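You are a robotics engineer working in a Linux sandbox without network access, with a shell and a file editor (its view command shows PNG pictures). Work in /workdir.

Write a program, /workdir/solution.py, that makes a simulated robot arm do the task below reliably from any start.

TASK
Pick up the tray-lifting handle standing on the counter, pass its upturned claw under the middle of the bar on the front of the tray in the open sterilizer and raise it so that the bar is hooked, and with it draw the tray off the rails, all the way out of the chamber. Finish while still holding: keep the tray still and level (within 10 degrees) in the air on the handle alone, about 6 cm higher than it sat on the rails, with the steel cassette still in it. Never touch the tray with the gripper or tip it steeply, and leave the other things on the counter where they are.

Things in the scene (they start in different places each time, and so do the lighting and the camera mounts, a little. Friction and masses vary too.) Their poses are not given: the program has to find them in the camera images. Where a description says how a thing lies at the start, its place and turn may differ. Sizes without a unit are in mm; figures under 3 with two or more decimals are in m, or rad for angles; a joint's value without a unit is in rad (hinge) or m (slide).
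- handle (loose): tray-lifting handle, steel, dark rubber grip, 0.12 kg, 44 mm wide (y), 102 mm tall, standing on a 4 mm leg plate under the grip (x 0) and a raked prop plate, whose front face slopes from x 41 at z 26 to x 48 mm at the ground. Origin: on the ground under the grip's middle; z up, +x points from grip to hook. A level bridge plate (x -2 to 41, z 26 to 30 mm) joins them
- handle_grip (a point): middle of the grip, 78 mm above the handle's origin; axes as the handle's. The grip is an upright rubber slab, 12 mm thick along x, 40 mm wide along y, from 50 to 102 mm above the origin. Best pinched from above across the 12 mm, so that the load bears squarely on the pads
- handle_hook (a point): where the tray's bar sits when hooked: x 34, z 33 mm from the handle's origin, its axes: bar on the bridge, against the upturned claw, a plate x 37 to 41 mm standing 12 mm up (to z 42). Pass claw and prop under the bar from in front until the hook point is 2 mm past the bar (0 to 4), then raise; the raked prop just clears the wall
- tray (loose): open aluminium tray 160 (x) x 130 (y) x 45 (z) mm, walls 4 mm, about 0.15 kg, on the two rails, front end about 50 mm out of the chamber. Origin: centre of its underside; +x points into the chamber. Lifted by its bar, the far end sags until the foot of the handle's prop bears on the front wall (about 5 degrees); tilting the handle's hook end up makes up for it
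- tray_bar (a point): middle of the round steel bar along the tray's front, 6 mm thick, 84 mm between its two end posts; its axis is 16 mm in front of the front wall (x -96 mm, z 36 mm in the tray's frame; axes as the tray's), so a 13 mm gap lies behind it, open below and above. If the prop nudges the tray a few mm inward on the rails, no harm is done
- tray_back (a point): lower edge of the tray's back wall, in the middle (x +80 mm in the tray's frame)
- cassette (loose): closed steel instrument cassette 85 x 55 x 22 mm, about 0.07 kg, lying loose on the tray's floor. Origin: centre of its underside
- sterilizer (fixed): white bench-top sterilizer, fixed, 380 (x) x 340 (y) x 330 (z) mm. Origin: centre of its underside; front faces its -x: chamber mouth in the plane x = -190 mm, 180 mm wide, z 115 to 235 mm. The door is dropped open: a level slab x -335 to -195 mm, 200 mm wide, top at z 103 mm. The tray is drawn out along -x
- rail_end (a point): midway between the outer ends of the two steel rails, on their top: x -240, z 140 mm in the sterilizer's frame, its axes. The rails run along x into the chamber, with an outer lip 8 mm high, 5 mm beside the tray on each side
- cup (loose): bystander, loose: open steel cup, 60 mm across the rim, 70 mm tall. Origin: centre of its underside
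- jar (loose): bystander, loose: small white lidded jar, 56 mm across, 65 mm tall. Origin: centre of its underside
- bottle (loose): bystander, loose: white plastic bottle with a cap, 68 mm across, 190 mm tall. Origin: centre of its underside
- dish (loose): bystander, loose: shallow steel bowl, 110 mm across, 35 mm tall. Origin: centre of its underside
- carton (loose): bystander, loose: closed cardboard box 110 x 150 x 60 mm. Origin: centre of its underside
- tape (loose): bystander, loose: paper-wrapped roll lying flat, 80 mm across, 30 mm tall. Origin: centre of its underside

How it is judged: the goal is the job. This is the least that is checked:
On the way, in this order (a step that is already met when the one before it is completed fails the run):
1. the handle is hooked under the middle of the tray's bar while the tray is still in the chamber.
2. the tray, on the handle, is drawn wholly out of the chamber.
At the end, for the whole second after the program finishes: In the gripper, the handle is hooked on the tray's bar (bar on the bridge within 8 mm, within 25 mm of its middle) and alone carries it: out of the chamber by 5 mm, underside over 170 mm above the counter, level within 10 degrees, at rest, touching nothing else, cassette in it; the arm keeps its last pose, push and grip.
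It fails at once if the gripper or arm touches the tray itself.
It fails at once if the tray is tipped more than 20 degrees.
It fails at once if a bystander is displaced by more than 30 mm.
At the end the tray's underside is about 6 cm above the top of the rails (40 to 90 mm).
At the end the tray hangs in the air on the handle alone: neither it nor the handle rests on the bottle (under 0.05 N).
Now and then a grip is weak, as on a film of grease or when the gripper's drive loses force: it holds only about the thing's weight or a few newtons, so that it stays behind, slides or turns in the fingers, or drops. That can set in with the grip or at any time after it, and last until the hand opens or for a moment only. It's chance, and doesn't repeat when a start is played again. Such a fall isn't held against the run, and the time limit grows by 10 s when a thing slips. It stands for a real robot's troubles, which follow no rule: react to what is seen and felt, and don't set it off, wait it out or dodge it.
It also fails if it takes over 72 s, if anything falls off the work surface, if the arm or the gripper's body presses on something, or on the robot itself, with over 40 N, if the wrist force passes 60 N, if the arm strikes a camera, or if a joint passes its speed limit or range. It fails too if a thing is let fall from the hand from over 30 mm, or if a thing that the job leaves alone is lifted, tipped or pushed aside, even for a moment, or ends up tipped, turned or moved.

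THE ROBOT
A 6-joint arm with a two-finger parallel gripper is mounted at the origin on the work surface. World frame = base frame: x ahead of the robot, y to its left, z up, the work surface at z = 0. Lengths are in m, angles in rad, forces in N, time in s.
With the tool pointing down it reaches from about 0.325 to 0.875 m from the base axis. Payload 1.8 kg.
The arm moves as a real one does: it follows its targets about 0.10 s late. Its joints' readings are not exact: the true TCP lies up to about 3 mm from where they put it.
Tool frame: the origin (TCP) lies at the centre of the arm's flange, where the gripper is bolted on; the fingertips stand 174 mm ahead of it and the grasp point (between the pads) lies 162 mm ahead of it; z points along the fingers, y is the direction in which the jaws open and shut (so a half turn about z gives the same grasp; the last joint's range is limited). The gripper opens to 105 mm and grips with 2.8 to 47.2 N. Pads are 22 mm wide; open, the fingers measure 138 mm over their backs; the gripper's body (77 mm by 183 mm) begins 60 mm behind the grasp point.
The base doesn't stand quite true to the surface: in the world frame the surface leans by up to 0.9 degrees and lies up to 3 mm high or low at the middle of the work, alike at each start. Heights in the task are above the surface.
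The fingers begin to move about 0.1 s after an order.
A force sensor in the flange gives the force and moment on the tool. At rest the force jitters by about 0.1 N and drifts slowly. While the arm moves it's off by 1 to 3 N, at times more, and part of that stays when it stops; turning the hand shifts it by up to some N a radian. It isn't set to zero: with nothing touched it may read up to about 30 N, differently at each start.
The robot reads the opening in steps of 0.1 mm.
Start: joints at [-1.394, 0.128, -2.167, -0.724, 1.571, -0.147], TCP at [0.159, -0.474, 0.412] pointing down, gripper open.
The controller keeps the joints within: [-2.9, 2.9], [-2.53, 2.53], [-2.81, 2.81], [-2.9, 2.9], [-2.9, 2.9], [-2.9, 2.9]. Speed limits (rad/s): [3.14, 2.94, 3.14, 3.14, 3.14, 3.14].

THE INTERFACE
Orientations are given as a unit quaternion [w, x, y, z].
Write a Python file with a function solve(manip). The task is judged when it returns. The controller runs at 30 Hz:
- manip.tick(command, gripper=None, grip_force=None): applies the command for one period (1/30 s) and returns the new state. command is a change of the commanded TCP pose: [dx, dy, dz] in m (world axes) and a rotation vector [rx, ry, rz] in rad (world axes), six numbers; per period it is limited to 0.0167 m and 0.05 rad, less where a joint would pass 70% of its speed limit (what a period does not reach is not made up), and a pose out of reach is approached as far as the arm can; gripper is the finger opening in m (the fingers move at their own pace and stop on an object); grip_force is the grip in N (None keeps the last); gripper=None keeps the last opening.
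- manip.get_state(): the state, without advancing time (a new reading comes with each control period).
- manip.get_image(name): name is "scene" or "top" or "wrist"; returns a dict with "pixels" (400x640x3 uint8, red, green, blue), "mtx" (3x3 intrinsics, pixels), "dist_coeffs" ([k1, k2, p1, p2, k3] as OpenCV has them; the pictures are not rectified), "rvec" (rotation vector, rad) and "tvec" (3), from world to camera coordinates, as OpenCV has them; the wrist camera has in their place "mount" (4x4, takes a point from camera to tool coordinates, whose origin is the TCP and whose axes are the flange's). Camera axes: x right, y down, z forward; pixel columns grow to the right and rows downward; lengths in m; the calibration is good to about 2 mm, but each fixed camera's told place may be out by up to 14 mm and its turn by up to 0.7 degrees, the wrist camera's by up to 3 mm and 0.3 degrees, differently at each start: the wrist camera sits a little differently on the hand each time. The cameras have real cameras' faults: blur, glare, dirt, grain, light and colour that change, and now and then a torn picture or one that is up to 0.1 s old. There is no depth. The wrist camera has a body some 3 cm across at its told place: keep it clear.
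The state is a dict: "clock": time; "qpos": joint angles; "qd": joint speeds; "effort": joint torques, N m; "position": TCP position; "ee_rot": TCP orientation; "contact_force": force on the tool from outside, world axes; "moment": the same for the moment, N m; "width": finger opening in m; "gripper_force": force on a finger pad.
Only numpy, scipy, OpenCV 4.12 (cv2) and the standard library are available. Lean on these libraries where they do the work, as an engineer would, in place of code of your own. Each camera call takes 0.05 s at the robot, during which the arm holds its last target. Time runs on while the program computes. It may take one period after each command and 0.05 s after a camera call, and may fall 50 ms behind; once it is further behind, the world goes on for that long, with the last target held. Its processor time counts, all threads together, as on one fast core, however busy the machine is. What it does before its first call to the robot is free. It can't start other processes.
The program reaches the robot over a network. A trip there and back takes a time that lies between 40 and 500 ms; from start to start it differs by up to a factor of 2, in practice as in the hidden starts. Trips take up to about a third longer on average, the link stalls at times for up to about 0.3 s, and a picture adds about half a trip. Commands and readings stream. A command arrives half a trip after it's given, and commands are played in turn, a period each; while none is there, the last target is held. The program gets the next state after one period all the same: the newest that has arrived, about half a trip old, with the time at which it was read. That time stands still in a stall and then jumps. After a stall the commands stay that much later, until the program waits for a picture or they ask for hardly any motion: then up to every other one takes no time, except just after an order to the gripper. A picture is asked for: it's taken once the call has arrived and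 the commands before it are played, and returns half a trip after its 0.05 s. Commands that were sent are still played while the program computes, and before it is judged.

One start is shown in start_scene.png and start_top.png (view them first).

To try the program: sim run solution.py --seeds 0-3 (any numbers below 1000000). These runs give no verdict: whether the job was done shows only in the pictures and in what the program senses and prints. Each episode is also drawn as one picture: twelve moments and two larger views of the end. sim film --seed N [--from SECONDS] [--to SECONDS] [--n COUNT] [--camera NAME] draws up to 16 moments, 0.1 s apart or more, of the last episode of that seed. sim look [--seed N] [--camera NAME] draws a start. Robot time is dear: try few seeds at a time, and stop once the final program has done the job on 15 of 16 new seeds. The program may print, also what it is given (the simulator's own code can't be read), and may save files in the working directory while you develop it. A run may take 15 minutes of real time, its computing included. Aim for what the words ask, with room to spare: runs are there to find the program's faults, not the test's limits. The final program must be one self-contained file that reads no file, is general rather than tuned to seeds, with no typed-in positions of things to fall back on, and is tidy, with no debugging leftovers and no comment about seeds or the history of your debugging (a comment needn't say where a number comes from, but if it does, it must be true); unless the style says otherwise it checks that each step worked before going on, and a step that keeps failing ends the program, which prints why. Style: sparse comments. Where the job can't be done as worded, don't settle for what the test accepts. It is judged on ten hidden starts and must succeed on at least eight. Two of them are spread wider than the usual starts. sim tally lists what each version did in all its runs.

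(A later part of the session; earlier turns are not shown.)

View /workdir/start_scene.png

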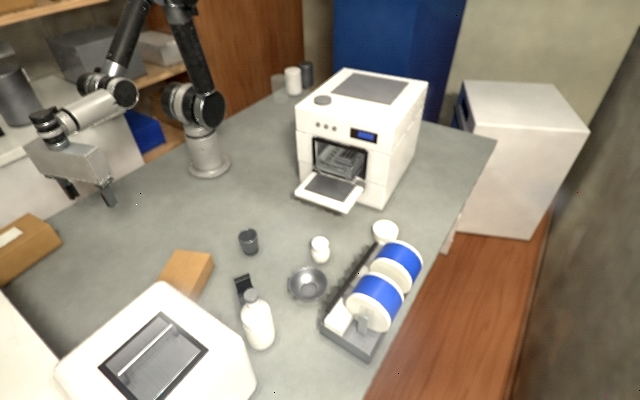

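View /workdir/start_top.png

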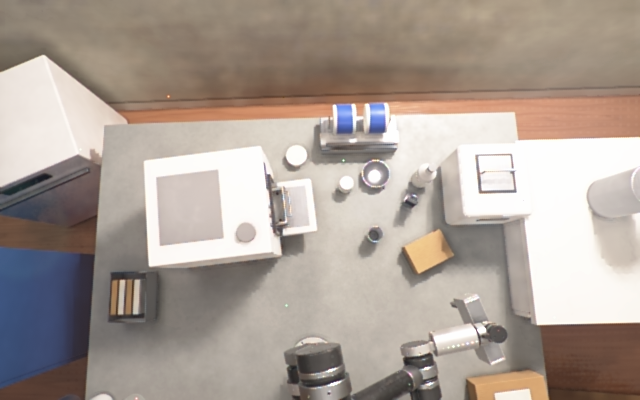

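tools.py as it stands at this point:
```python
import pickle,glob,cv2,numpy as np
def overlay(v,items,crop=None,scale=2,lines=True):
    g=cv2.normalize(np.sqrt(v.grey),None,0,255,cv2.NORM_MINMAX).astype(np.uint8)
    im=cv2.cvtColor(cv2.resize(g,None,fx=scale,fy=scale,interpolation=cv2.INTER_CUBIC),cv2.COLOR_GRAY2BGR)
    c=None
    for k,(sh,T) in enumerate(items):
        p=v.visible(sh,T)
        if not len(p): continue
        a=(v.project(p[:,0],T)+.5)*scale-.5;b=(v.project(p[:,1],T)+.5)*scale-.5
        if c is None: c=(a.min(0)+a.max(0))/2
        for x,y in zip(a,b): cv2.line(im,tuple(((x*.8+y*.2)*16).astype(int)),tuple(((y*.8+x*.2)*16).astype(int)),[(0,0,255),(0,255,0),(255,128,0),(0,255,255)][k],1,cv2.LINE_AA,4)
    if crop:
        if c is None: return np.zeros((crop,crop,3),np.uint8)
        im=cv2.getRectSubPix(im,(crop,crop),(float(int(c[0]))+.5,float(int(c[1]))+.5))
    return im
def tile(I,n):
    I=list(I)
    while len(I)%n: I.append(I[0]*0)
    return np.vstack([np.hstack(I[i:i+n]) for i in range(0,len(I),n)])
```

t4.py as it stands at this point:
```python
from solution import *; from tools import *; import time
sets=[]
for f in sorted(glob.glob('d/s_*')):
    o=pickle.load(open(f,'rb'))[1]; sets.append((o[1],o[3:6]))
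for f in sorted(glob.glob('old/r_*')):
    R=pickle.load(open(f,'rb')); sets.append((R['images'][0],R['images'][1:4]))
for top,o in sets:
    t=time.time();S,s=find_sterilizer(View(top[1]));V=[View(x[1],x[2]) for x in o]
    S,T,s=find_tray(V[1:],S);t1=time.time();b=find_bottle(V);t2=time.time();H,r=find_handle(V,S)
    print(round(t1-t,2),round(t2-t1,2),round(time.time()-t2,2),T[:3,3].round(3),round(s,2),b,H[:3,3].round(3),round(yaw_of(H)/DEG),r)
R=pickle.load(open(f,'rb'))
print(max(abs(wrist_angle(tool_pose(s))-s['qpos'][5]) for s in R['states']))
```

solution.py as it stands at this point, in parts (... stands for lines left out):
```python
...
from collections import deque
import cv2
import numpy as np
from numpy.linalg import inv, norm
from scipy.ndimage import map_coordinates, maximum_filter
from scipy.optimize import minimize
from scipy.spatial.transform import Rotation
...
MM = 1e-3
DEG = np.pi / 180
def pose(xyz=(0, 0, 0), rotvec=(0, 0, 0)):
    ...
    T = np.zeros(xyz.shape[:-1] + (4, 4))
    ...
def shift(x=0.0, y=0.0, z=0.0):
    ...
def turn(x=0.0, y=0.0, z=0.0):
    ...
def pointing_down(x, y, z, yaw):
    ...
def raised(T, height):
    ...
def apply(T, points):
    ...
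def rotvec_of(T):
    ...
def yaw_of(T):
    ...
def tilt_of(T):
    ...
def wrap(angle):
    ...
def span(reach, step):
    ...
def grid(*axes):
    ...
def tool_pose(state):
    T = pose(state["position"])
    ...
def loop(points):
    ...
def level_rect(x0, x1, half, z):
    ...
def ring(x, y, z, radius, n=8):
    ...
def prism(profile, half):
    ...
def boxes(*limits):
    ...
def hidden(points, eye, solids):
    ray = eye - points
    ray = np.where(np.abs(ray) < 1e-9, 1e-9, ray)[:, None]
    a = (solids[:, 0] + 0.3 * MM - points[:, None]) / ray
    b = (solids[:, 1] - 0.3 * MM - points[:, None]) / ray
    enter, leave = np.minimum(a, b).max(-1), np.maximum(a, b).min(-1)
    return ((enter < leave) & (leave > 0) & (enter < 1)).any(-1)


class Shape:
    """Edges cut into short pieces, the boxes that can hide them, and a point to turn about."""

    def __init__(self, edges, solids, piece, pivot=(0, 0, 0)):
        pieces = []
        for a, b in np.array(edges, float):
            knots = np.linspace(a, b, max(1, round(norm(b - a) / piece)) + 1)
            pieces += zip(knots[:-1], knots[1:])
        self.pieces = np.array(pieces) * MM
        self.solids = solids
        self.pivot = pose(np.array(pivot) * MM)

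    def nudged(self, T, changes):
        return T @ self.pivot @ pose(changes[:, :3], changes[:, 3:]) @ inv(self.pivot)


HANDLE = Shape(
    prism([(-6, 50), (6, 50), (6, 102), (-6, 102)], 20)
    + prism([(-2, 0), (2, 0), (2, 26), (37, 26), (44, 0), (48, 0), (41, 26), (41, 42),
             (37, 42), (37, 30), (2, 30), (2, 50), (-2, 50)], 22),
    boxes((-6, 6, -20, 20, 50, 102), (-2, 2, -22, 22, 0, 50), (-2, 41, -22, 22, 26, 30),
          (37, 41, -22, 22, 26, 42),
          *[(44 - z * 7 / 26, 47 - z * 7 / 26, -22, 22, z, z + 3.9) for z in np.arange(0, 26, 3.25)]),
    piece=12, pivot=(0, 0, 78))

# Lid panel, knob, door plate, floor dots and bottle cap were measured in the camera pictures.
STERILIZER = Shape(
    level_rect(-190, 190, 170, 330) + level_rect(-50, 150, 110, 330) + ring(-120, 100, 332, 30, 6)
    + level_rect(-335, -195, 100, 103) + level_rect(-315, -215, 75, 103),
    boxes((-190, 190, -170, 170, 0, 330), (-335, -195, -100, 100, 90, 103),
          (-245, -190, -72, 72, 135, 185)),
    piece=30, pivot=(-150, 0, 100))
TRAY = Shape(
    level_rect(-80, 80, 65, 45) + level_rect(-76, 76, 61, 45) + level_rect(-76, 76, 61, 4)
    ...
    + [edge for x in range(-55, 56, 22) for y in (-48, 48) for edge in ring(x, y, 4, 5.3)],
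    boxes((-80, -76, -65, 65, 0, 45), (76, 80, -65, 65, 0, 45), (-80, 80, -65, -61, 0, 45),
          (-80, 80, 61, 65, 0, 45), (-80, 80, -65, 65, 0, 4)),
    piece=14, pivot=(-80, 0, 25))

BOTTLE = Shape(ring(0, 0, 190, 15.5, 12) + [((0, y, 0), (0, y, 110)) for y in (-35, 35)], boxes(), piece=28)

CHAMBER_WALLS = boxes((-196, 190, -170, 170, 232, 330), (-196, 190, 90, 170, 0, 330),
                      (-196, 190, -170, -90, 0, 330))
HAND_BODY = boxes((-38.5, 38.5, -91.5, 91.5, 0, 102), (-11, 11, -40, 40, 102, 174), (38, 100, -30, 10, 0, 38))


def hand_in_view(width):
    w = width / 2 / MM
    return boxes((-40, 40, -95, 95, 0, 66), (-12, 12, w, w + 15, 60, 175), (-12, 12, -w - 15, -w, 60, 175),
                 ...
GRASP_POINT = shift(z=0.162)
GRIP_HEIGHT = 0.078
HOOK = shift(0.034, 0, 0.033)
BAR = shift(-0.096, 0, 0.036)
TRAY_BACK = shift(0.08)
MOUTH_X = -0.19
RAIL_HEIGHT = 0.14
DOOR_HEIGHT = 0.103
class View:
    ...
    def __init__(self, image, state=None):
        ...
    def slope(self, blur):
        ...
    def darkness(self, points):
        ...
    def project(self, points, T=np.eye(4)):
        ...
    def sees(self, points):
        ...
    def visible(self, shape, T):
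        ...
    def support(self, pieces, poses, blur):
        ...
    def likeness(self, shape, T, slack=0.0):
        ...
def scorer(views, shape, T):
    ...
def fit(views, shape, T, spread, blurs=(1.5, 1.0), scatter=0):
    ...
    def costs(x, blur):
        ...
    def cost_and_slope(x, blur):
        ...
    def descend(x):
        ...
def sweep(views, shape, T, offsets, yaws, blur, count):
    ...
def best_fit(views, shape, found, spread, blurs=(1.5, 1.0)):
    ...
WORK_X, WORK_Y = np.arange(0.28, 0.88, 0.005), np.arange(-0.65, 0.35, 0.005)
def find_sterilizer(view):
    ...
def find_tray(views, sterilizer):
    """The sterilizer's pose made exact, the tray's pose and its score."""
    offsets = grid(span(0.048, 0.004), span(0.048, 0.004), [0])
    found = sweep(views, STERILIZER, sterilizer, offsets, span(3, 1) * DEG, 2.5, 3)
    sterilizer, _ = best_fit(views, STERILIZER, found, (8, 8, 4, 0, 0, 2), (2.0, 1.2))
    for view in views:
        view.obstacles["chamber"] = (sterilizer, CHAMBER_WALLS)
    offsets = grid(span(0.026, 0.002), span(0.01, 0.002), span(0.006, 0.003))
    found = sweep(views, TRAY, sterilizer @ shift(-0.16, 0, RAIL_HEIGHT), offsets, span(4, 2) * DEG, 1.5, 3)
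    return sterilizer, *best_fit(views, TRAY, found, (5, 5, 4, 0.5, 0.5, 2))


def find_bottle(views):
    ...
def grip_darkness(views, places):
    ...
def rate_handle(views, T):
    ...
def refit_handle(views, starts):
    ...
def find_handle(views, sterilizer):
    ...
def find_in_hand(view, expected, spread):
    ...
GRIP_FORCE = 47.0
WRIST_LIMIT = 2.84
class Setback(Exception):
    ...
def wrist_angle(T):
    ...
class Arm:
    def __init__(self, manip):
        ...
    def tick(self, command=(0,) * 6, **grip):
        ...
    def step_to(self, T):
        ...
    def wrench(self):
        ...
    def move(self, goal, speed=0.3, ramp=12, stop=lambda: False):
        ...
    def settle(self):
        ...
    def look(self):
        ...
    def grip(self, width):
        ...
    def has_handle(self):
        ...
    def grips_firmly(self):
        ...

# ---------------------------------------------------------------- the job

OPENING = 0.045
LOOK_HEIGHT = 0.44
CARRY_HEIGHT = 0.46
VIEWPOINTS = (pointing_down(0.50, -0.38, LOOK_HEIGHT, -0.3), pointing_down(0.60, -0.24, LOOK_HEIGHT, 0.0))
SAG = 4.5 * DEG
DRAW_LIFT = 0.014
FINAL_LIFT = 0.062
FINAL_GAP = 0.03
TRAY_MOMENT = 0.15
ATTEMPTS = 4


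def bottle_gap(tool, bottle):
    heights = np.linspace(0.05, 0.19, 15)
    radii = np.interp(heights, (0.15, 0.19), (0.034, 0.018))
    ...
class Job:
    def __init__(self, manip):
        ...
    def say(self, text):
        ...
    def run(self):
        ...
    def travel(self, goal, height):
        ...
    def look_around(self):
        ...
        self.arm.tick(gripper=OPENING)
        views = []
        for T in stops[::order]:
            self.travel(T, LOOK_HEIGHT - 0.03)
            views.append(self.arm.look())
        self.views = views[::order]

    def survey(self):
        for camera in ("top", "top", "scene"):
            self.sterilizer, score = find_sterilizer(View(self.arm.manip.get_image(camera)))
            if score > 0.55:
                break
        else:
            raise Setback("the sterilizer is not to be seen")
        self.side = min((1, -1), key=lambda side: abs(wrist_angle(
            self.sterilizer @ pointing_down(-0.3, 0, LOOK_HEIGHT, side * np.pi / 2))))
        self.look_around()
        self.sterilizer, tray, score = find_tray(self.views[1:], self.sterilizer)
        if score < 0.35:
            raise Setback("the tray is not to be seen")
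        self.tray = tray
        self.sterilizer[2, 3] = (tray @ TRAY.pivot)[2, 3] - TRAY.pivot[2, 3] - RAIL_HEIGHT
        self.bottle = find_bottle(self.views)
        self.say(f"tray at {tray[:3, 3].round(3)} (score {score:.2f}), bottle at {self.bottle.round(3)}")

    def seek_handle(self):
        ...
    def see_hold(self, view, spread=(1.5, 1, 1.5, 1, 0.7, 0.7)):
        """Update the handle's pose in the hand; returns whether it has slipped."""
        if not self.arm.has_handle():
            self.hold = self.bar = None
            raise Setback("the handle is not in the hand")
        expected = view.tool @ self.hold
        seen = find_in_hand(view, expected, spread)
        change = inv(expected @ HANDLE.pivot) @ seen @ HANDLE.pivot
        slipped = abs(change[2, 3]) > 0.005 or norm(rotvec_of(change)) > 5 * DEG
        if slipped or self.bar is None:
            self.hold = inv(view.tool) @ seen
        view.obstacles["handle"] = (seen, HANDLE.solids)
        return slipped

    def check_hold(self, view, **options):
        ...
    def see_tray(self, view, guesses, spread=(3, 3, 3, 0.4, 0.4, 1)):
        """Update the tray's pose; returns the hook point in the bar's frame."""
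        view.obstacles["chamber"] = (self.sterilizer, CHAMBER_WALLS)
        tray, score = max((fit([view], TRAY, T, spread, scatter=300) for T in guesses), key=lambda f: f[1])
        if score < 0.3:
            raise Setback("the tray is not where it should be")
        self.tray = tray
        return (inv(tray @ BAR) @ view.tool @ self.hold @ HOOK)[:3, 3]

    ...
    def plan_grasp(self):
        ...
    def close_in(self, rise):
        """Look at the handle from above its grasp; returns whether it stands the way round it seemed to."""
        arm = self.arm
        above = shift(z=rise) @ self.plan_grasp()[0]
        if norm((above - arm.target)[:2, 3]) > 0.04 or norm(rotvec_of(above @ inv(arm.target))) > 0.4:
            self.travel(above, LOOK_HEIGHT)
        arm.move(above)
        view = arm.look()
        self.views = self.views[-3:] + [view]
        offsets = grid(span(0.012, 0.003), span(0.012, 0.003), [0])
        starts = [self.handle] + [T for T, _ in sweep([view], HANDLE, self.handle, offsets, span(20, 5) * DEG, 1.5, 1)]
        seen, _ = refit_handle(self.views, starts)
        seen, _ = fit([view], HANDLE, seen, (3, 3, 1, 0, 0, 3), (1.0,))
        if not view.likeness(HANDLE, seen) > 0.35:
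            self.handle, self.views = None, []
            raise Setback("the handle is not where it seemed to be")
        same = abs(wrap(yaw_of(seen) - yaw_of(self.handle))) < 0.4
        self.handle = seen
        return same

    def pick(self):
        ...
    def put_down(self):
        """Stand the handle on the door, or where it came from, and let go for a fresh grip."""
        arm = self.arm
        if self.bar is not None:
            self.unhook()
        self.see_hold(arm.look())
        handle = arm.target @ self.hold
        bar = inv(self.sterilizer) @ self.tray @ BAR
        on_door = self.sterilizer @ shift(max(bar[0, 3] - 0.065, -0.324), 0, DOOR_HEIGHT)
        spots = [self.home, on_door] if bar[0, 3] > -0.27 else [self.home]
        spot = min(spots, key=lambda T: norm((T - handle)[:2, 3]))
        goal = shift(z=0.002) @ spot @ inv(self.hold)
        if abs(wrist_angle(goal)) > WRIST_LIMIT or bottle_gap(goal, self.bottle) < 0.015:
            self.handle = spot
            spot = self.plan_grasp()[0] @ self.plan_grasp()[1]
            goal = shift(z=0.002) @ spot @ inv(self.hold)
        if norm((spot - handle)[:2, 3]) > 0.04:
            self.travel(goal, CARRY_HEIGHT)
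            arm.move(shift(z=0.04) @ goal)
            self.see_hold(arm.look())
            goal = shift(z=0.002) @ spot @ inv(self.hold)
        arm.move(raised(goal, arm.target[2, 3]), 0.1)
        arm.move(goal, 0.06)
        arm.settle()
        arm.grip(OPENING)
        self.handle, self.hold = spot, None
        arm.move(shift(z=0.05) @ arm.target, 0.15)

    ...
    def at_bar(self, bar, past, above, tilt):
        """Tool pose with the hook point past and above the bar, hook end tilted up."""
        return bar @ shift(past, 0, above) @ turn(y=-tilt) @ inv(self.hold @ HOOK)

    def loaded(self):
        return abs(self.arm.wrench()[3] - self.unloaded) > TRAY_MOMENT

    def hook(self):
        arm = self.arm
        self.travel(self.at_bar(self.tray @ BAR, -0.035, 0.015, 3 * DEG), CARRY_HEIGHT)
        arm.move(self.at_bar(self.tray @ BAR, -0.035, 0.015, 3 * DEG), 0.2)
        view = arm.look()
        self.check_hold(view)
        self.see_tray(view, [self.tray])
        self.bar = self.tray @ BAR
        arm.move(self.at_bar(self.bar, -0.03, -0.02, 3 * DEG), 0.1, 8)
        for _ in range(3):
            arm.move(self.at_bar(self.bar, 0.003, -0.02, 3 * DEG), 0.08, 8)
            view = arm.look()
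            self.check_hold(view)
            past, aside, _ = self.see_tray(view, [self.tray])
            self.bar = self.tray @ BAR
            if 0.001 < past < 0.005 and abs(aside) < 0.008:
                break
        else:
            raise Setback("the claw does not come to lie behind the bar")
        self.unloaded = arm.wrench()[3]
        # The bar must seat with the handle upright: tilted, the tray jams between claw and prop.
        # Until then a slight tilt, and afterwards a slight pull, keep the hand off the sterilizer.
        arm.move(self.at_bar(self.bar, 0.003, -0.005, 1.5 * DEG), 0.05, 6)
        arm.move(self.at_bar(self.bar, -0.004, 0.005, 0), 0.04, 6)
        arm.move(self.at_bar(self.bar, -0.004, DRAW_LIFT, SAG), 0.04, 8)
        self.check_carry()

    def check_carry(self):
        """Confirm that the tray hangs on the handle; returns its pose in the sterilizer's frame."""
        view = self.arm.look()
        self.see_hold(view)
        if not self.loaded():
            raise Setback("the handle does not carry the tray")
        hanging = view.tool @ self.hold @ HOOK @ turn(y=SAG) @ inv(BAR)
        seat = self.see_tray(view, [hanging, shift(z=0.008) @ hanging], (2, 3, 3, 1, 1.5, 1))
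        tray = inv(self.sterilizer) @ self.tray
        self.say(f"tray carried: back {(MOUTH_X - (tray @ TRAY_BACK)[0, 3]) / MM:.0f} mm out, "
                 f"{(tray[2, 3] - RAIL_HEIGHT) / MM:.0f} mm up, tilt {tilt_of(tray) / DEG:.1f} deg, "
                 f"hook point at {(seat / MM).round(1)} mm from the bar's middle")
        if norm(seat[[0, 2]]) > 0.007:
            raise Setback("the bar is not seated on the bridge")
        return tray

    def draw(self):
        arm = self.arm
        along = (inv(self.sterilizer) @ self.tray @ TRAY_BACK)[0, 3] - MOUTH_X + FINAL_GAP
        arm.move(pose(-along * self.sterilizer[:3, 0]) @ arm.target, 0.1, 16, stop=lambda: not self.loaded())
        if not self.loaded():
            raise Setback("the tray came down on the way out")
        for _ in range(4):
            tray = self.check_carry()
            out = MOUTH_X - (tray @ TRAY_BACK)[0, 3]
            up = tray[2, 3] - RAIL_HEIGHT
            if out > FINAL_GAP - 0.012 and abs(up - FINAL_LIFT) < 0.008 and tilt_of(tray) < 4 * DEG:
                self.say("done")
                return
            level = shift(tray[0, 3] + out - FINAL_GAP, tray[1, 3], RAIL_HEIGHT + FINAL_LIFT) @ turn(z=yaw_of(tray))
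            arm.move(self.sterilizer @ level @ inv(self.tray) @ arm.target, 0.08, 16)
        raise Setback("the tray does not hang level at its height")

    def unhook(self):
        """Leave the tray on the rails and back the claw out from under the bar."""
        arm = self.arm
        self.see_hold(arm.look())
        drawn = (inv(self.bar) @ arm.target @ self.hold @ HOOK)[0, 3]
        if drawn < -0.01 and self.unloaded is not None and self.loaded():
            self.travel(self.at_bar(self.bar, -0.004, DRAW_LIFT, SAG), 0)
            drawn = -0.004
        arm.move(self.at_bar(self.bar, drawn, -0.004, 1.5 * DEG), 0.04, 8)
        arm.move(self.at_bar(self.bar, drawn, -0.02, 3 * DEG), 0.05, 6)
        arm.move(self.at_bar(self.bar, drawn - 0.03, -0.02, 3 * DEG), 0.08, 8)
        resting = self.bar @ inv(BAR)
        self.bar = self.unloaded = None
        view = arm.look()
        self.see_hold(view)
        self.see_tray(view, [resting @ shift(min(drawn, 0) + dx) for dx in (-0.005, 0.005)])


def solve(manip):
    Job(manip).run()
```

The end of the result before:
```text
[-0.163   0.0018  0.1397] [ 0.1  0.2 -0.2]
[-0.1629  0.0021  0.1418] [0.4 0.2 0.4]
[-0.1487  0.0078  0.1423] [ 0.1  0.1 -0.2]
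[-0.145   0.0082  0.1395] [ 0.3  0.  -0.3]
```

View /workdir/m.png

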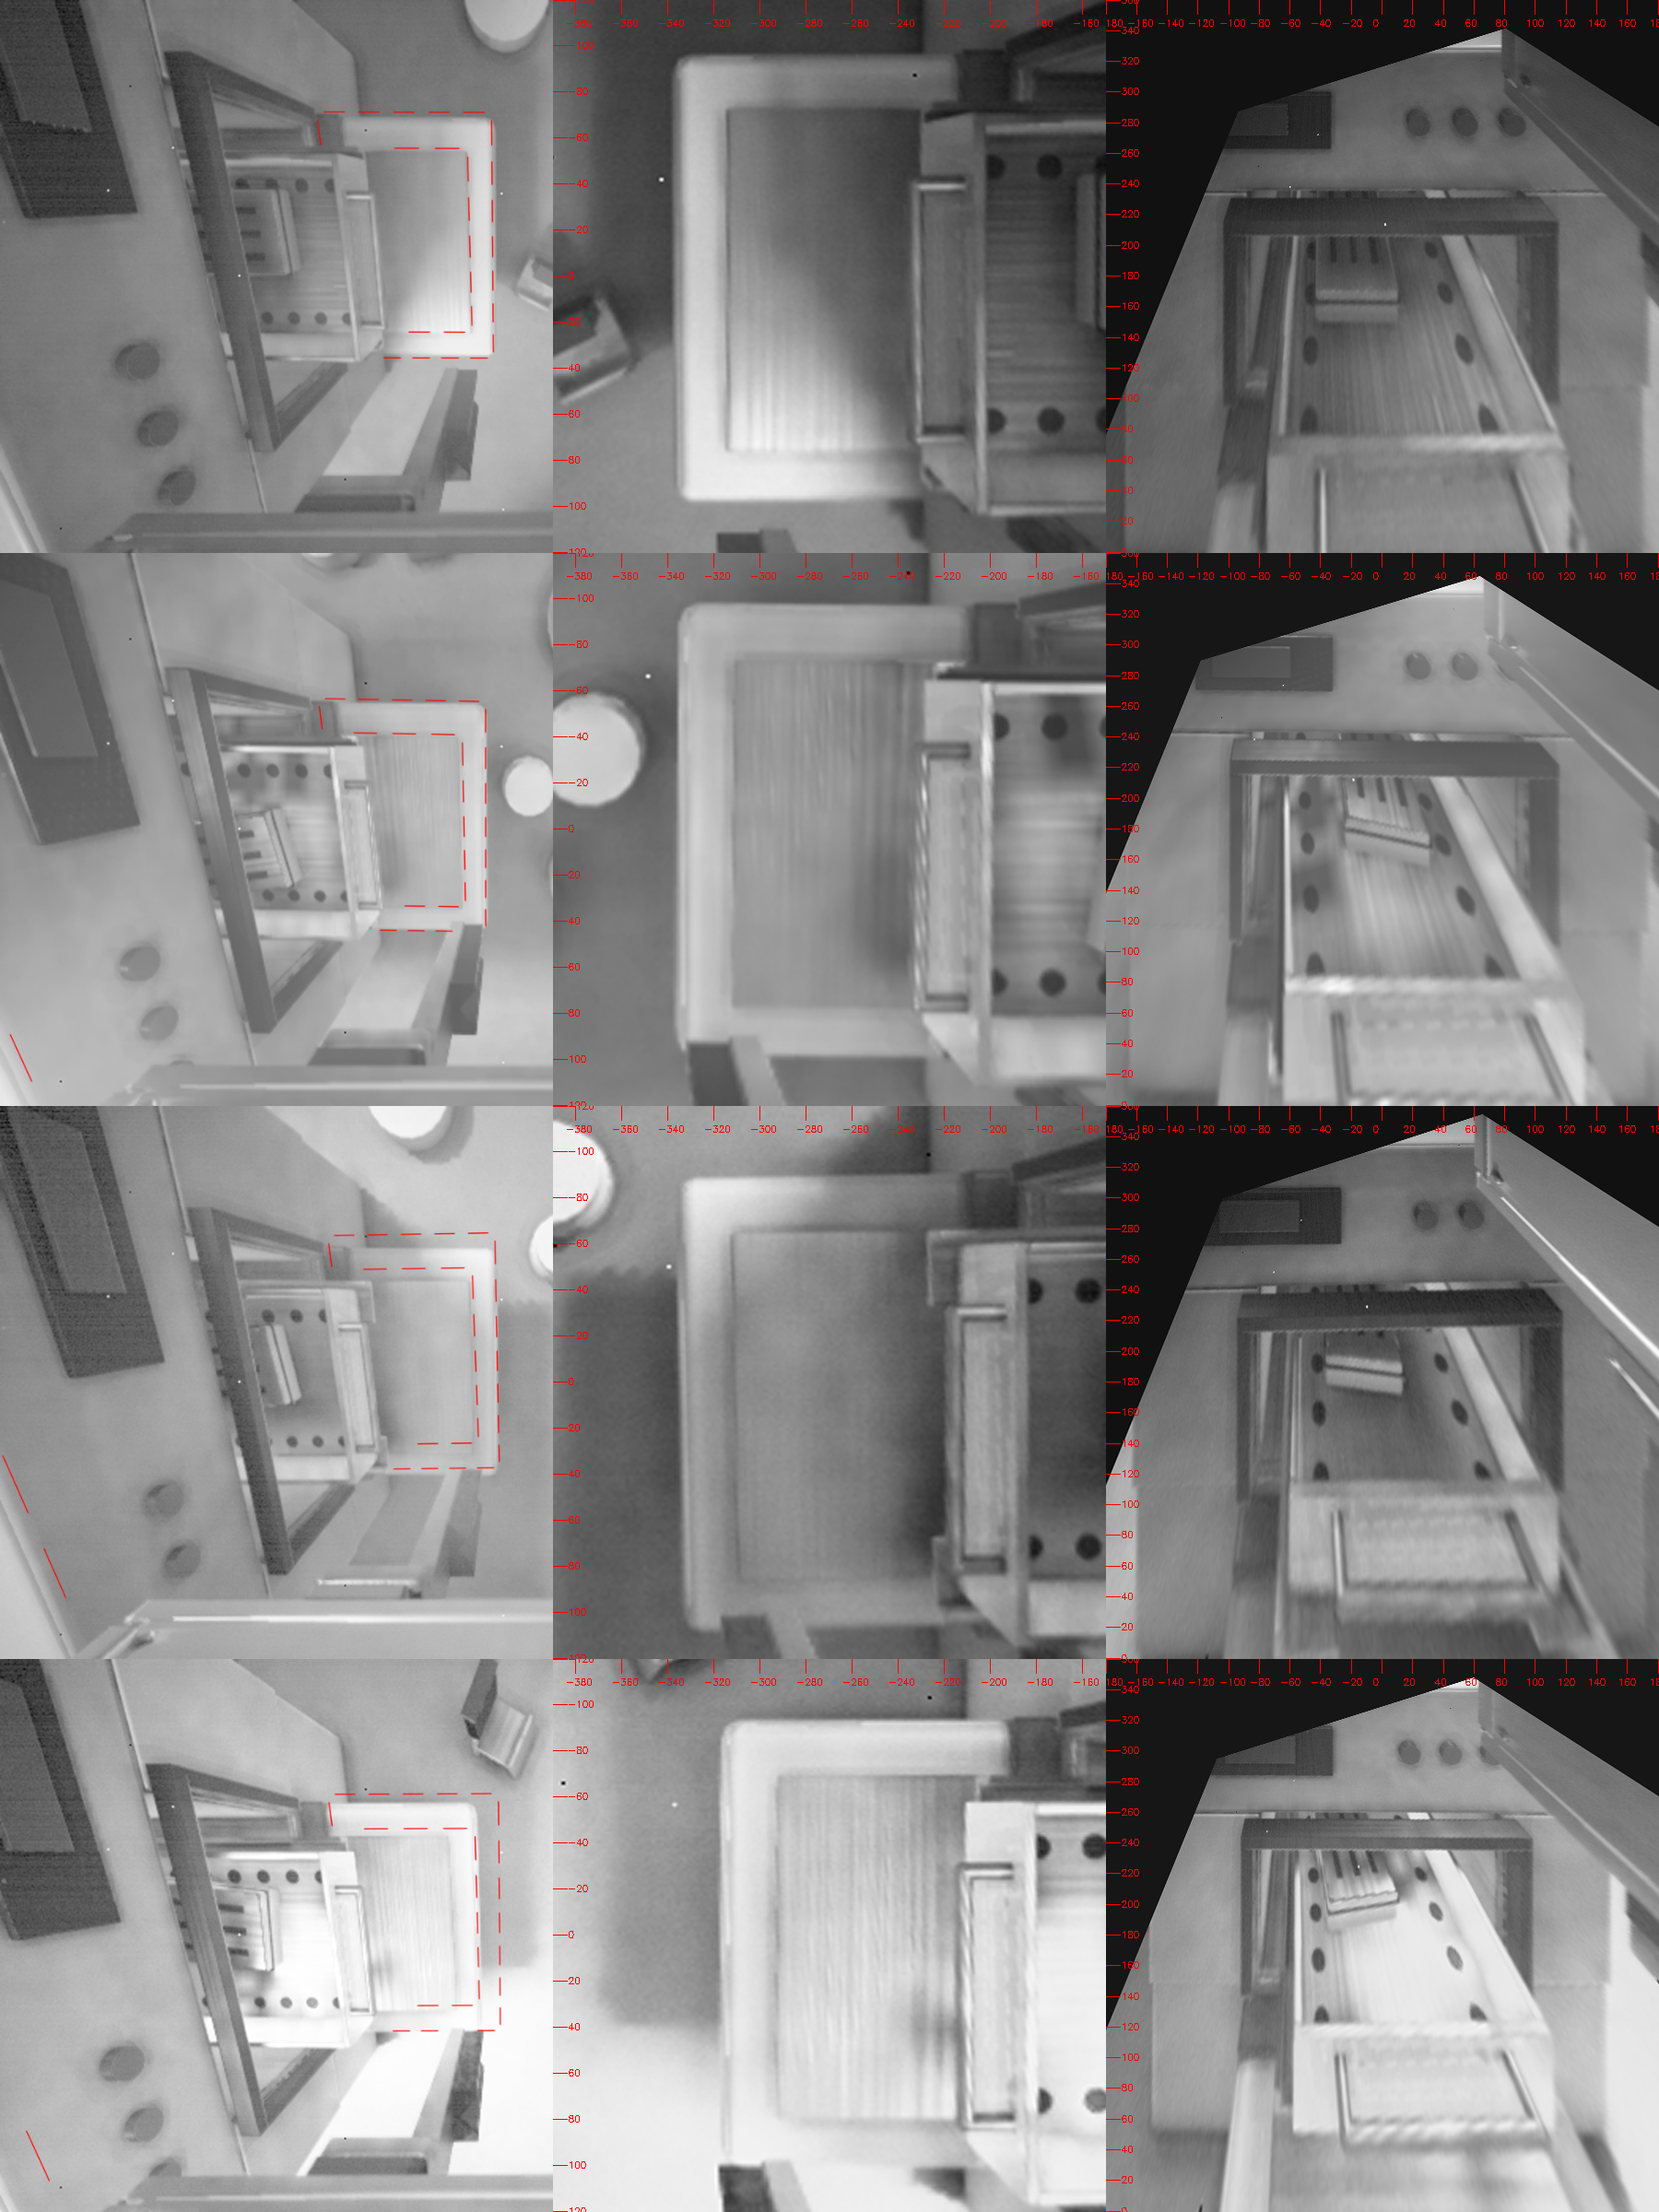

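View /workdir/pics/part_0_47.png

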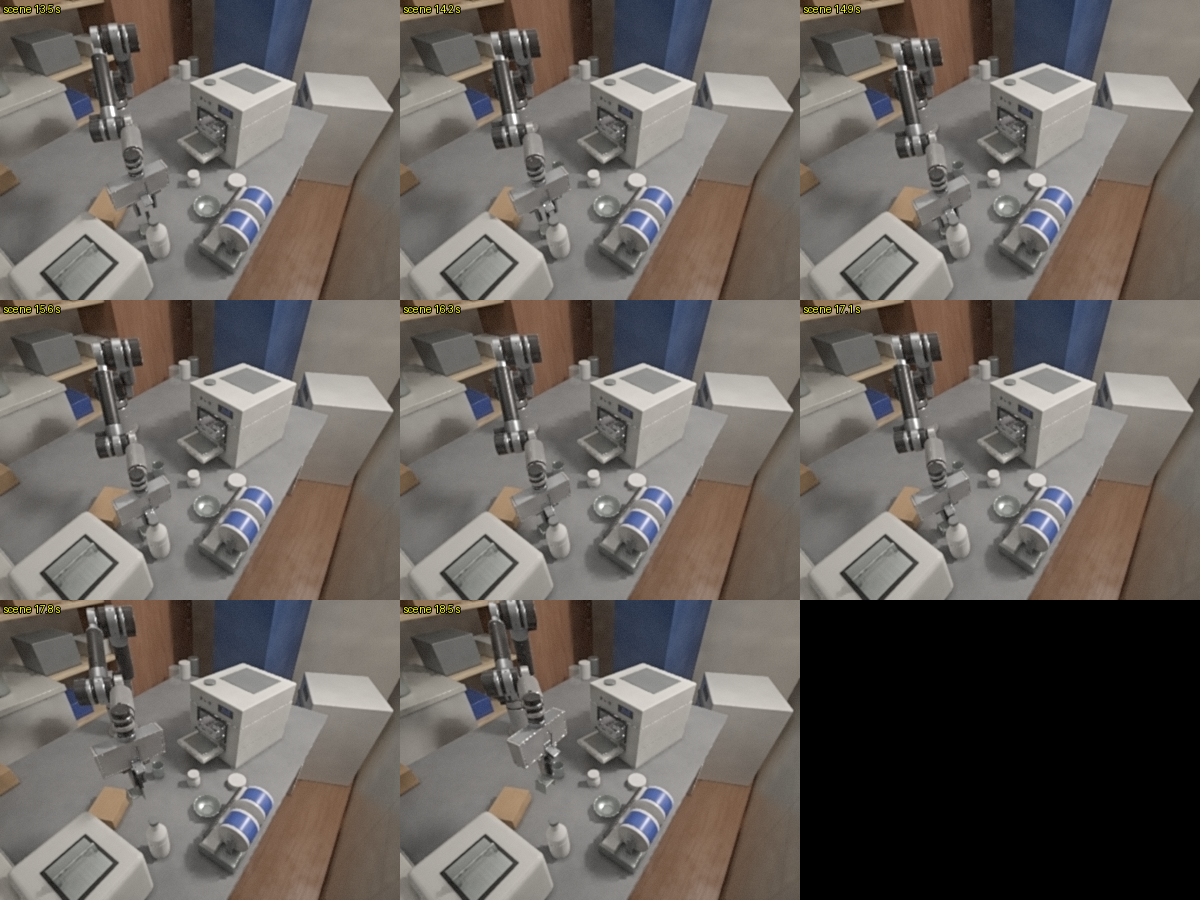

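```bash
cd /workdir; cat > t7.py <<'E'
from solution import *; from tools import *; import sys
from scipy.optimize import differential_evolution as de
np.set_printoptions(precision=1,suppress=True)
D=[]
for f,fix in zip(sorted(glob.glob('d/r_*')),[(0,0.001),(0,0.001),(0,0.009),(0.02,0.005)]):
    R=pickle.load(open(f,'rb')); S=R['ster']@shift(*fix); V=[View(im,s) for n,im,s in R['images'][1:]]
    D.append([[V[k] for k in (1,2,6,7,9)],S])
def rectx(x,y0,y1,z0,z1): return loop([(x,y0,z0),(x,y1,z0),(x,y1,z1),(x,y0,z1)])
sol=STERILIZER.solids
def parts(name,p):
    if name=='door': return level_rect(p[0],-195,p[1],p[2])[:1]+level_rect(p[0],-195,p[1],p[2])[2:]
    if name=='plate': return level_rect(p[0],-215,p[1],p[2])[:1]+level_rect(p[0],-215,p[1],p[2])[2:]
    if name=='gasket': return [((p[0],-90,p[1]),(p[0],90,p[1]))]
    if name=='gside': return [((p[0],s*p[1],120),(p[0],s*p[1],225)) for s in (-1,1)]
    if name=='disp': return rectx(p[0],p[1],p[2],p[3],p[4])
B=dict(door=[(-340,-328),(94,103),(92,106)],plate=[(-320,-308),(70,80),(100,108)],gasket=[(-215,-189),(205,245)],gside=[(-215,-189),(85,115)],disp=[(-198,-190),(-135,-110),(-42,-25),(255,275),(295,315)])
def sc(name,p):
    sh=Shape(parts(name,p),sol,30); return -sum(v.support(v.visible(sh,S),S[None],1.2).sum() for V,S in D for v in V)
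P={}
for n in ('door','plate','disp'):
    r=de(lambda p:sc(n,p),B[n],popsize=6,maxiter=20,seed=0,polish=False);P[n]=r.x;print(n,r.x,r.fun)
I=[]
for n,ys in (('gasket',np.arange(205,250,1.)),('gside',np.arange(80,125,1.))):
    xs=np.arange(-225,-180,1.)
    M=np.array([[-sc(n,(x,z)) for x in xs] for z in ys])
    pk=np.argwhere(M==maximum_filter(M,5)); print(n,sorted([(round(M[i,j]),xs[j],ys[i]) for i,j in pk])[::-1][:6])
    I.append(cv2.resize(cv2.normalize(M,None,0,255,cv2.NORM_MINMAX).astype(np.uint8),(600,600),interpolation=0))
cv2.imwrite('m.png',np.hstack(I))
E
time python3 t7.py
```

View /workdir/m.png

```text
door [-334.7   98.3  102.7] -235.13031005859375
plate [-313.9   74.5  104.9] -101.42571258544922
disp [-190.8 -114.5  -33.3  264.3  299.5] -39.30334556102753
gasket [(69, np.float64(-198.0), np.float64(228.0)), (65, np.float64(-190.0), np.float64(238.0)), (54, np.float64(-211.0), np.float64(244.0)), (47, np.float64(-201.0), np.float64(244.0)), (45, np.float64(-190.0), np.float64(224.0)), (41, np.float64(-209.0), np.float64(235.0))]
gside [(107, np.float64(-203.0), np.float64(99.0)), (70, np.float64(-212.0), np.float64(90.0)), (67, np.float64(-195.0), np.float64(107.0)), (65, np.float64(-192.0), np.float64(91.0)), (60, np.float64(-190.0), np.float64(87.0)), (36, np.float64(-199.0), np.float64(81.0))]

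real	0m13.462s
user	0m13.926s
sys	0m0.072s
```

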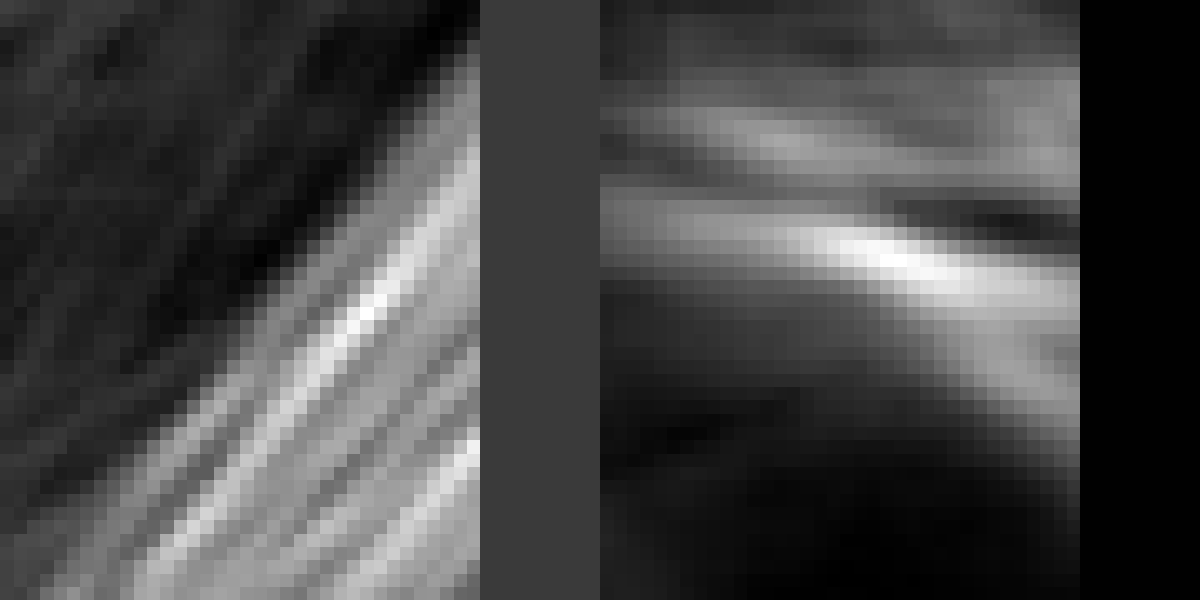

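```bash
cd /workdir; python3 - <<'E'
s=open('solution.py').read()
def rep(a,b):
    global s
    assert s.count(a)==1,a
    s=s.replace(a,b)
rep('''# Lid panel, knob, door plate, floor dots and bottle cap were measured in the camera pictures.''','''# Lid panel, knob, door plate, gasket, display, floor dots and bottle cap were measured in pictures.''')
rep('''    + level_rect(-335, -195, 100, 103) + level_rect(-315, -215, 75, 103),''','''    + level_rect(-335, -195, 98.5, 103) + level_rect(-314, -215, 75, 105)
    + [((x, -90, z), (x, 90, z)) for x, z in ((-201, 244), (-206, 235))]
    + [((-203, y, 120), (-203, y, 225)) for y in (-99, 99)]
    + loop([(-191, -120, 265), (-191, -33, 265), (-191, -33, 301), (-191, -120, 301)]),''')
rep('''CHAMBER_WALLS = boxes((-196, 190, -170, 170, 232, 330), (-196, 190, 90, 170, 0, 330),
                      (-196, 190, -170, -90, 0, 330))''','''CHAMBER_WALLS = boxes((-190, 190, -170, 170, 235, 330), (-208, -190, -100, 100, 235, 245),
                      (-190, 190, 90, 170, 0, 330), (-190, 190, -170, -90, 0, 330))''')
rep('''    found = sweep(views, STERILIZER, sterilizer, offsets, span(3, 1) * DEG, 2.5, 3)
    sterilizer, _ = best_fit(views, STERILIZER, found, (8, 8, 4, 0, 0, 2), (2.0, 1.2))''','''    found = sweep(views, STERILIZER, sterilizer, offsets, span(3, 1) * DEG, 2.5, 3)
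    sterilizer, _ = best_fit(views, STERILIZER, found, (8, 8, 6, 0.5, 0.5, 2), (2.0, 1.2))''')
rep('''grid(span(0.026, 0.002), span(0.01, 0.002), span(0.006, 0.003))''','''grid(np.arange(-0.07, 0.03, 0.002), span(0.008, 0.002), span(0.006, 0.003))''')
rep("SAG = 4.5 * DEG","SAG = 5.2 * DEG")
rep("FINAL_GAP = 0.03\n","FINAL_GAP = 0.04\n")
rep('''    def survey(self):
        for camera''','''    def spot_sterilizer(self):
        for camera''')
rep('''            self.sterilizer, score = find_sterilizer(View(self.arm.manip.get_image(camera)))
            if score > 0.55:
                break
        else:
            raise Setback("the sterilizer is not to be seen")
''','''            sterilizer, score = find_sterilizer(View(self.arm.manip.get_image(camera)))
            if score > 0.5:
                break
        else:
            raise Setback("the sterilizer is not to be seen")
        self.sterilizer = sterilizer
''')
rep('''side * np.pi / 2))))
        self.look_around()
        self.sterilizer, tray, score''','''side * np.pi / 2))))

    def survey(self):
        if self.sterilizer is None:
            self.spot_sterilizer()
        self.look_around()
        sterilizer, tray, score''')
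rep('''        self.tray = tray
        self.sterilizer[2, 3] = (tray @ TRAY.pivot)[2, 3] - TRAY.pivot[2, 3] - RAIL_HEIGHT
''','''        self.tray = tray
        self.sterilizer = sterilizer @ shift(z=(inv(sterilizer) @ tray)[2, 3] - RAIL_HEIGHT)
''')
rep('''            self.hold = self.bar = None
''','''            self.hold = self.bar = self.tray = None
''')
a=s.index("    def hook(self):");b=s.index("    def check_carry")
s=s[:a]+'''    def crowding(self):
        """How far the hand's body, upright at the bar, would reach into the sterilizer's front."""
        reach = HAND_BODY[0, 1, 1] - HOOK[0, 3] + PAST_BAR + 0.003
        return max(0.0, (inv(self.sterilizer) @ self.tray @ BAR)[0, 3] + reach - MOUTH_X)

    def clear_tilt(self, least):
        return max(least, self.crowding() / BODY_ABOVE_HOOK)

    def hook(self):
        arm = self.arm
        tilt = self.clear_tilt(3 * DEG)
        ready = self.at_bar(self.tray @ BAR, -0.035, 0.015, tilt)
        self.travel(ready, CARRY_HEIGHT)
        arm.move(ready, 0.2)
        view = arm.look()
        self.check_hold(view)
        self.see_tray(view, [self.tray])
        arm.move(self.at_bar(self.tray @ BAR, -0.03, -UNDER_BAR, tilt), 0.1, 8)
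        for _ in range(3):
            self.bar = self.tray @ BAR
            arm.move(self.at_bar(self.bar, PAST_BAR, -UNDER_BAR, tilt), 0.08, 8)
            view = arm.look()
            self.check_hold(view)
            past, aside, _ = self.see_tray(view, [self.tray])
            if abs(past - PAST_BAR) < 0.002 and abs(aside) < 0.008:
                break
        else:
            raise Setback("the claw does not come to lie behind the bar")
        self.bar, self.unloaded = self.tray @ BAR, arm.wrench()[3]
        # The bar seats only with the handle upright: tilted, the tray jams between claw and prop.
        # Until then the tilt, and afterwards a short pull, keep the hand off the sterilizer.
        pull = 0.004 + self.crowding()
        arm.move(self.at_bar(self.bar, PAST_BAR, -0.005, self.clear_tilt(1.5 * DEG)), 0.05, 6)
        arm.move(self.at_bar(self.bar, -pull, 0.005, 0), 0.04, 6)
        arm.move(self.at_bar(self.bar, -pull, DRAW_LIFT, SAG), 0.04, 8)
        view = arm.look()
        self.check_hold(view)
        self.check_carry(view)

'''+s[b:]
rep('''    def check_carry(self):''','''    def check_carry(self, view):''')
rep('''        view = self.arm.look()
        self.see_hold(view)
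        if not self.loaded():''','''        if not self.loaded():''')
rep('''            tray = self.check_carry()
''','''            view = arm.look()
            self.see_hold(view)
            tray = self.check_carry(view)
''')
a=s.index("    def unhook");b=s.index("def solve")
s=s[:a]+'''    def unhook(self):
        """Leave the tray on the rails and back the claw out from under the bar."""
        arm = self.arm
        self.see_hold(arm.look())
        self.tray = self.bar @ inv(BAR)
        back = -0.004 - self.crowding()
        past, _, above = (inv(self.bar) @ arm.target @ self.hold @ HOOK)[:3, 3]
        if past < back - 0.01:
            above, tilt = (DRAW_LIFT, SAG) if self.loaded() else (0.002, 1.5 * DEG)
            arm.move(self.at_bar(self.bar, past, above, tilt), 0.08)
            arm.move(self.at_bar(self.bar, back, above, tilt), 0.1)
        if above > -0.012:
            arm.move(self.at_bar(self.bar, back, -0.003, 0), 0.05, 8)
            past = back + 0.001
        arm.move(self.at_bar(self.bar, past, -UNDER_BAR, self.clear_tilt(1.5 * DEG)), 0.05, 8)
        arm.move(self.at_bar(self.bar, past - 0.04, -UNDER_BAR, 0), 0.08, 8)
        self.bar = None
        self.tray = self.tray @ shift(back)


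'''+s[b:]
rep('''        self.see_hold(arm.look())
        handle = arm.target @ self.hold
        bar = inv(self.sterilizer) @ self.tray @ BAR
        on_door = self.sterilizer @ shift(max(bar[0, 3] - 0.065, -0.324), 0, DOOR_HEIGHT)
        spots = [self.home, on_door] if bar[0, 3] > -0.27 else [self.home]
''','''        self.see_hold(arm.look())
        handle = arm.target @ self.hold
        spots = [self.home]
        if (inv(self.sterilizer) @ self.tray @ BAR)[0, 3] > -0.275:
            spots.append(self.sterilizer @ DOOR_SPOT)
''')
rep('''        self.see_tray(view, [self.tray])
        arm.move(self.at_bar(self.tray @ BAR, -0.03''','''        self.see_tray(view, [self.tray @ shift(dx) for dx in (0, -0.007, 0.007)])
        arm.move(self.at_bar(self.tray @ BAR, -0.03''')
rep("SAG = 5.2 * DEG\n","""DOOR_SPOT = shift(-0.322, 0, DOOR_HEIGHT)
PAST_BAR = 0.003
UNDER_BAR = 0.02
BODY_ABOVE_HOOK = 0.105
SAG = 5.2 * DEG
""")
open('solution.py','w').write(s)
E
cat > t4.py <<'E'
from solution import *; from tools import *; import time
np.set_printoptions(suppress=True)
sets=[]
for f in sorted(glob.glob('d/s_*')):
    o=pickle.load(open(f,'rb'))[1]; sets.append((o[1],o[3:6]))
for f in sorted(glob.glob('old/r_*')+glob.glob('d/r_*')):
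    R=pickle.load(open(f,'rb')); sets.append((R['images'][0],R['images'][1:4]))
for top,o in sets:
    t=time.time();S,s0=find_sterilizer(View(top[1]));V=[View(x[1],x[2]) for x in o]
    S,T,s=find_tray(V[1:],S);t1=time.time()
    print(round(t1-t,2),round(s0,2),S[:3,3].round(3),(rotvec_of(S)/DEG).round(1),((inv(S)@T)[:3,3]*1e3).round(1),round(s,2))
for i in range(64):
    im=dict(sets[0][0][1]);im['pixels']=cv2.imread(f'd/top_{i}.png')[...,::-1].copy()
    T,s=find_sterilizer(View(im));print(i,T[:2,3].round(2),round(yaw_of(T)/DEG),round(s,2),end=' | ')
E
python3 t4.py
```

```text
1.97 1.24 [ 0.558  0.378 -0.004] [-0.  -0.  87.9] [-159.5    3.6  139.7] 1.0
2.03 1.04 [0.622 0.313 0.   ] [-0.2 -0.2 86.7] [-160.6    2.4  136.1] 1.01
2.17 1.4 [ 0.627  0.25  -0.004] [-0.3  0.2 77.3] [-163.3   -0.2  136.9] 0.74
2.2 1.09 [ 0.525  0.373 -0.006] [-0.  -0.1 95.5] [-159.4    0.4  141.2] 0.86
2.22 1.08 [ 0.523  0.375 -0.007] [ 0.1 -0.1 95.6] [-162.1    0.7  143.8] 0.78
1.95 1.44 [ 0.627  0.249 -0.004] [-0.1  0.1 77.2] [-161.2    0.8  135.2] 0.75
2.08 1.13 [ 0.589  0.31  -0.004] [ 0.1  0.  76.8] [-145.6    6.1  132.9] 0.91
1.87 1.24 [ 0.559  0.381 -0.002] [-0.2  0.1 86.9] [-164.5    2.9  137.9] 0.96
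2.0 1.08 [ 0.524  0.375 -0.006] [ 0.1 -0.2 95.4] [-162.     0.9  143.7] 0.8
1.9 1.44 [ 0.627  0.249 -0.004] [-0.2  0.2 77.2] [-161.4    0.9  135.6] 0.76
0 [0.56 0.38] 87 1.24 | 1 [0.52 0.36] 96 0.83 | 2 [0.64 0.24] 76 1.31 | 3 [0.65 0.28] 85 0.98 | 4 [0.59 0.34] 94 1.07 | 5 [0.56 0.35] 78 1.08 | 6 [0.58 0.44] 78 1.38 | 7 [0.65 0.26] 76 1.3 | 8 [0.54 0.3 ] 89 1.3 | 9 [0.56 0.41] 92 0.69 | 10 [0.68 0.28] 74 1.31 | 11 [0.52 0.43] 74 0.99 | 12 [0.6  0.38] 76 1.4 | 13 [0.51 0.36] 91 1.01 | 14 [0.55 0.3 ] 92 1.03 | 15 [0.57 0.31] 72 1.37 | 16 [0.56 0.35] 82 1.18 | 17 [0.58 0.24] 80 1.4 | 18 [0.65 0.28] 74 0.84 | 19 [0.52 0.29] 74 1.39 | 20 [0.56 0.39] 85 1.38 | 21 [0.5  0.27] 75 1.38 | 22 [0.57 0.31] 80 1.24 | 23 [0.61 0.31] 74 1.26 | 24 [0.59 0.32] 90 1.3 | 25 [0.58 0.44] 83 1.11 | 26 [0.54 0.27] 88 1.38 | 27 [0.56 0.35] 79 1.36 | 28 [0.58 0.28] 91 1.23 | 29 [0.57 0.34] 80 1.15 | 30 [0.54 0.35] 88 1.31 | 31 [0.57 0.36] 76 1.34 | 32 [0.6  0.41] 95 1.15 | 33 [0.55 0.34] 77 1.53 | 34 [0.61 0.3 ] 87 1.28 | 35 [0.54 0.35] 96 1.27 | 36 [0.59 0.44] 82 1.04 | 37 [0.56 0.27] 90 0.91 | 38 [0.56 0.27] 87 1.02 | 39 [0.62 0.31] 76 1.19 | 40 [0.61 0.33] 74 1.29 | 41 [0.59 0.31] 75 1.33 | 42 [0.67 0.29] 87 1.45 | 43 [0.61 0.37] 92 1.49 | 44 [0.5  0.29] 88 1.23 | 45 [0.5  0.32] 90 1.14 | 46 [0.57 0.25] 88 1.46 | 47 [0.59 0.3 ] 77 0.98 | 48 [0.58 0.29] 85 1.24 | 49 [0.54 0.41] 88 1.31 | 50 [0.58 0.47] 96 1.46 | 51 [0.53 0.43] 77 1.4 | 52 [0.61 0.33] 73 1.28 | 53 [0.6  0.43] 93 1.37 | 54 [0.5 0.3] 87 0.97 | 55 [0.59 0.41] 92 1.32 | 56 [0.58 0.35] 97 0.91 | 57 [0.65 0.28] 81 1.03 | 58 [0.52 0.38] 76 1.15 | 59 [0.6  0.28] 82 1.32 | 60 [0.54 0.33] 95 1.34 | 61 [0.58 0.44] 89 1.35 | 62 [0.56 0.37] 81 1.26 | 63 [0.58 0.33] 86 0.82 |
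```

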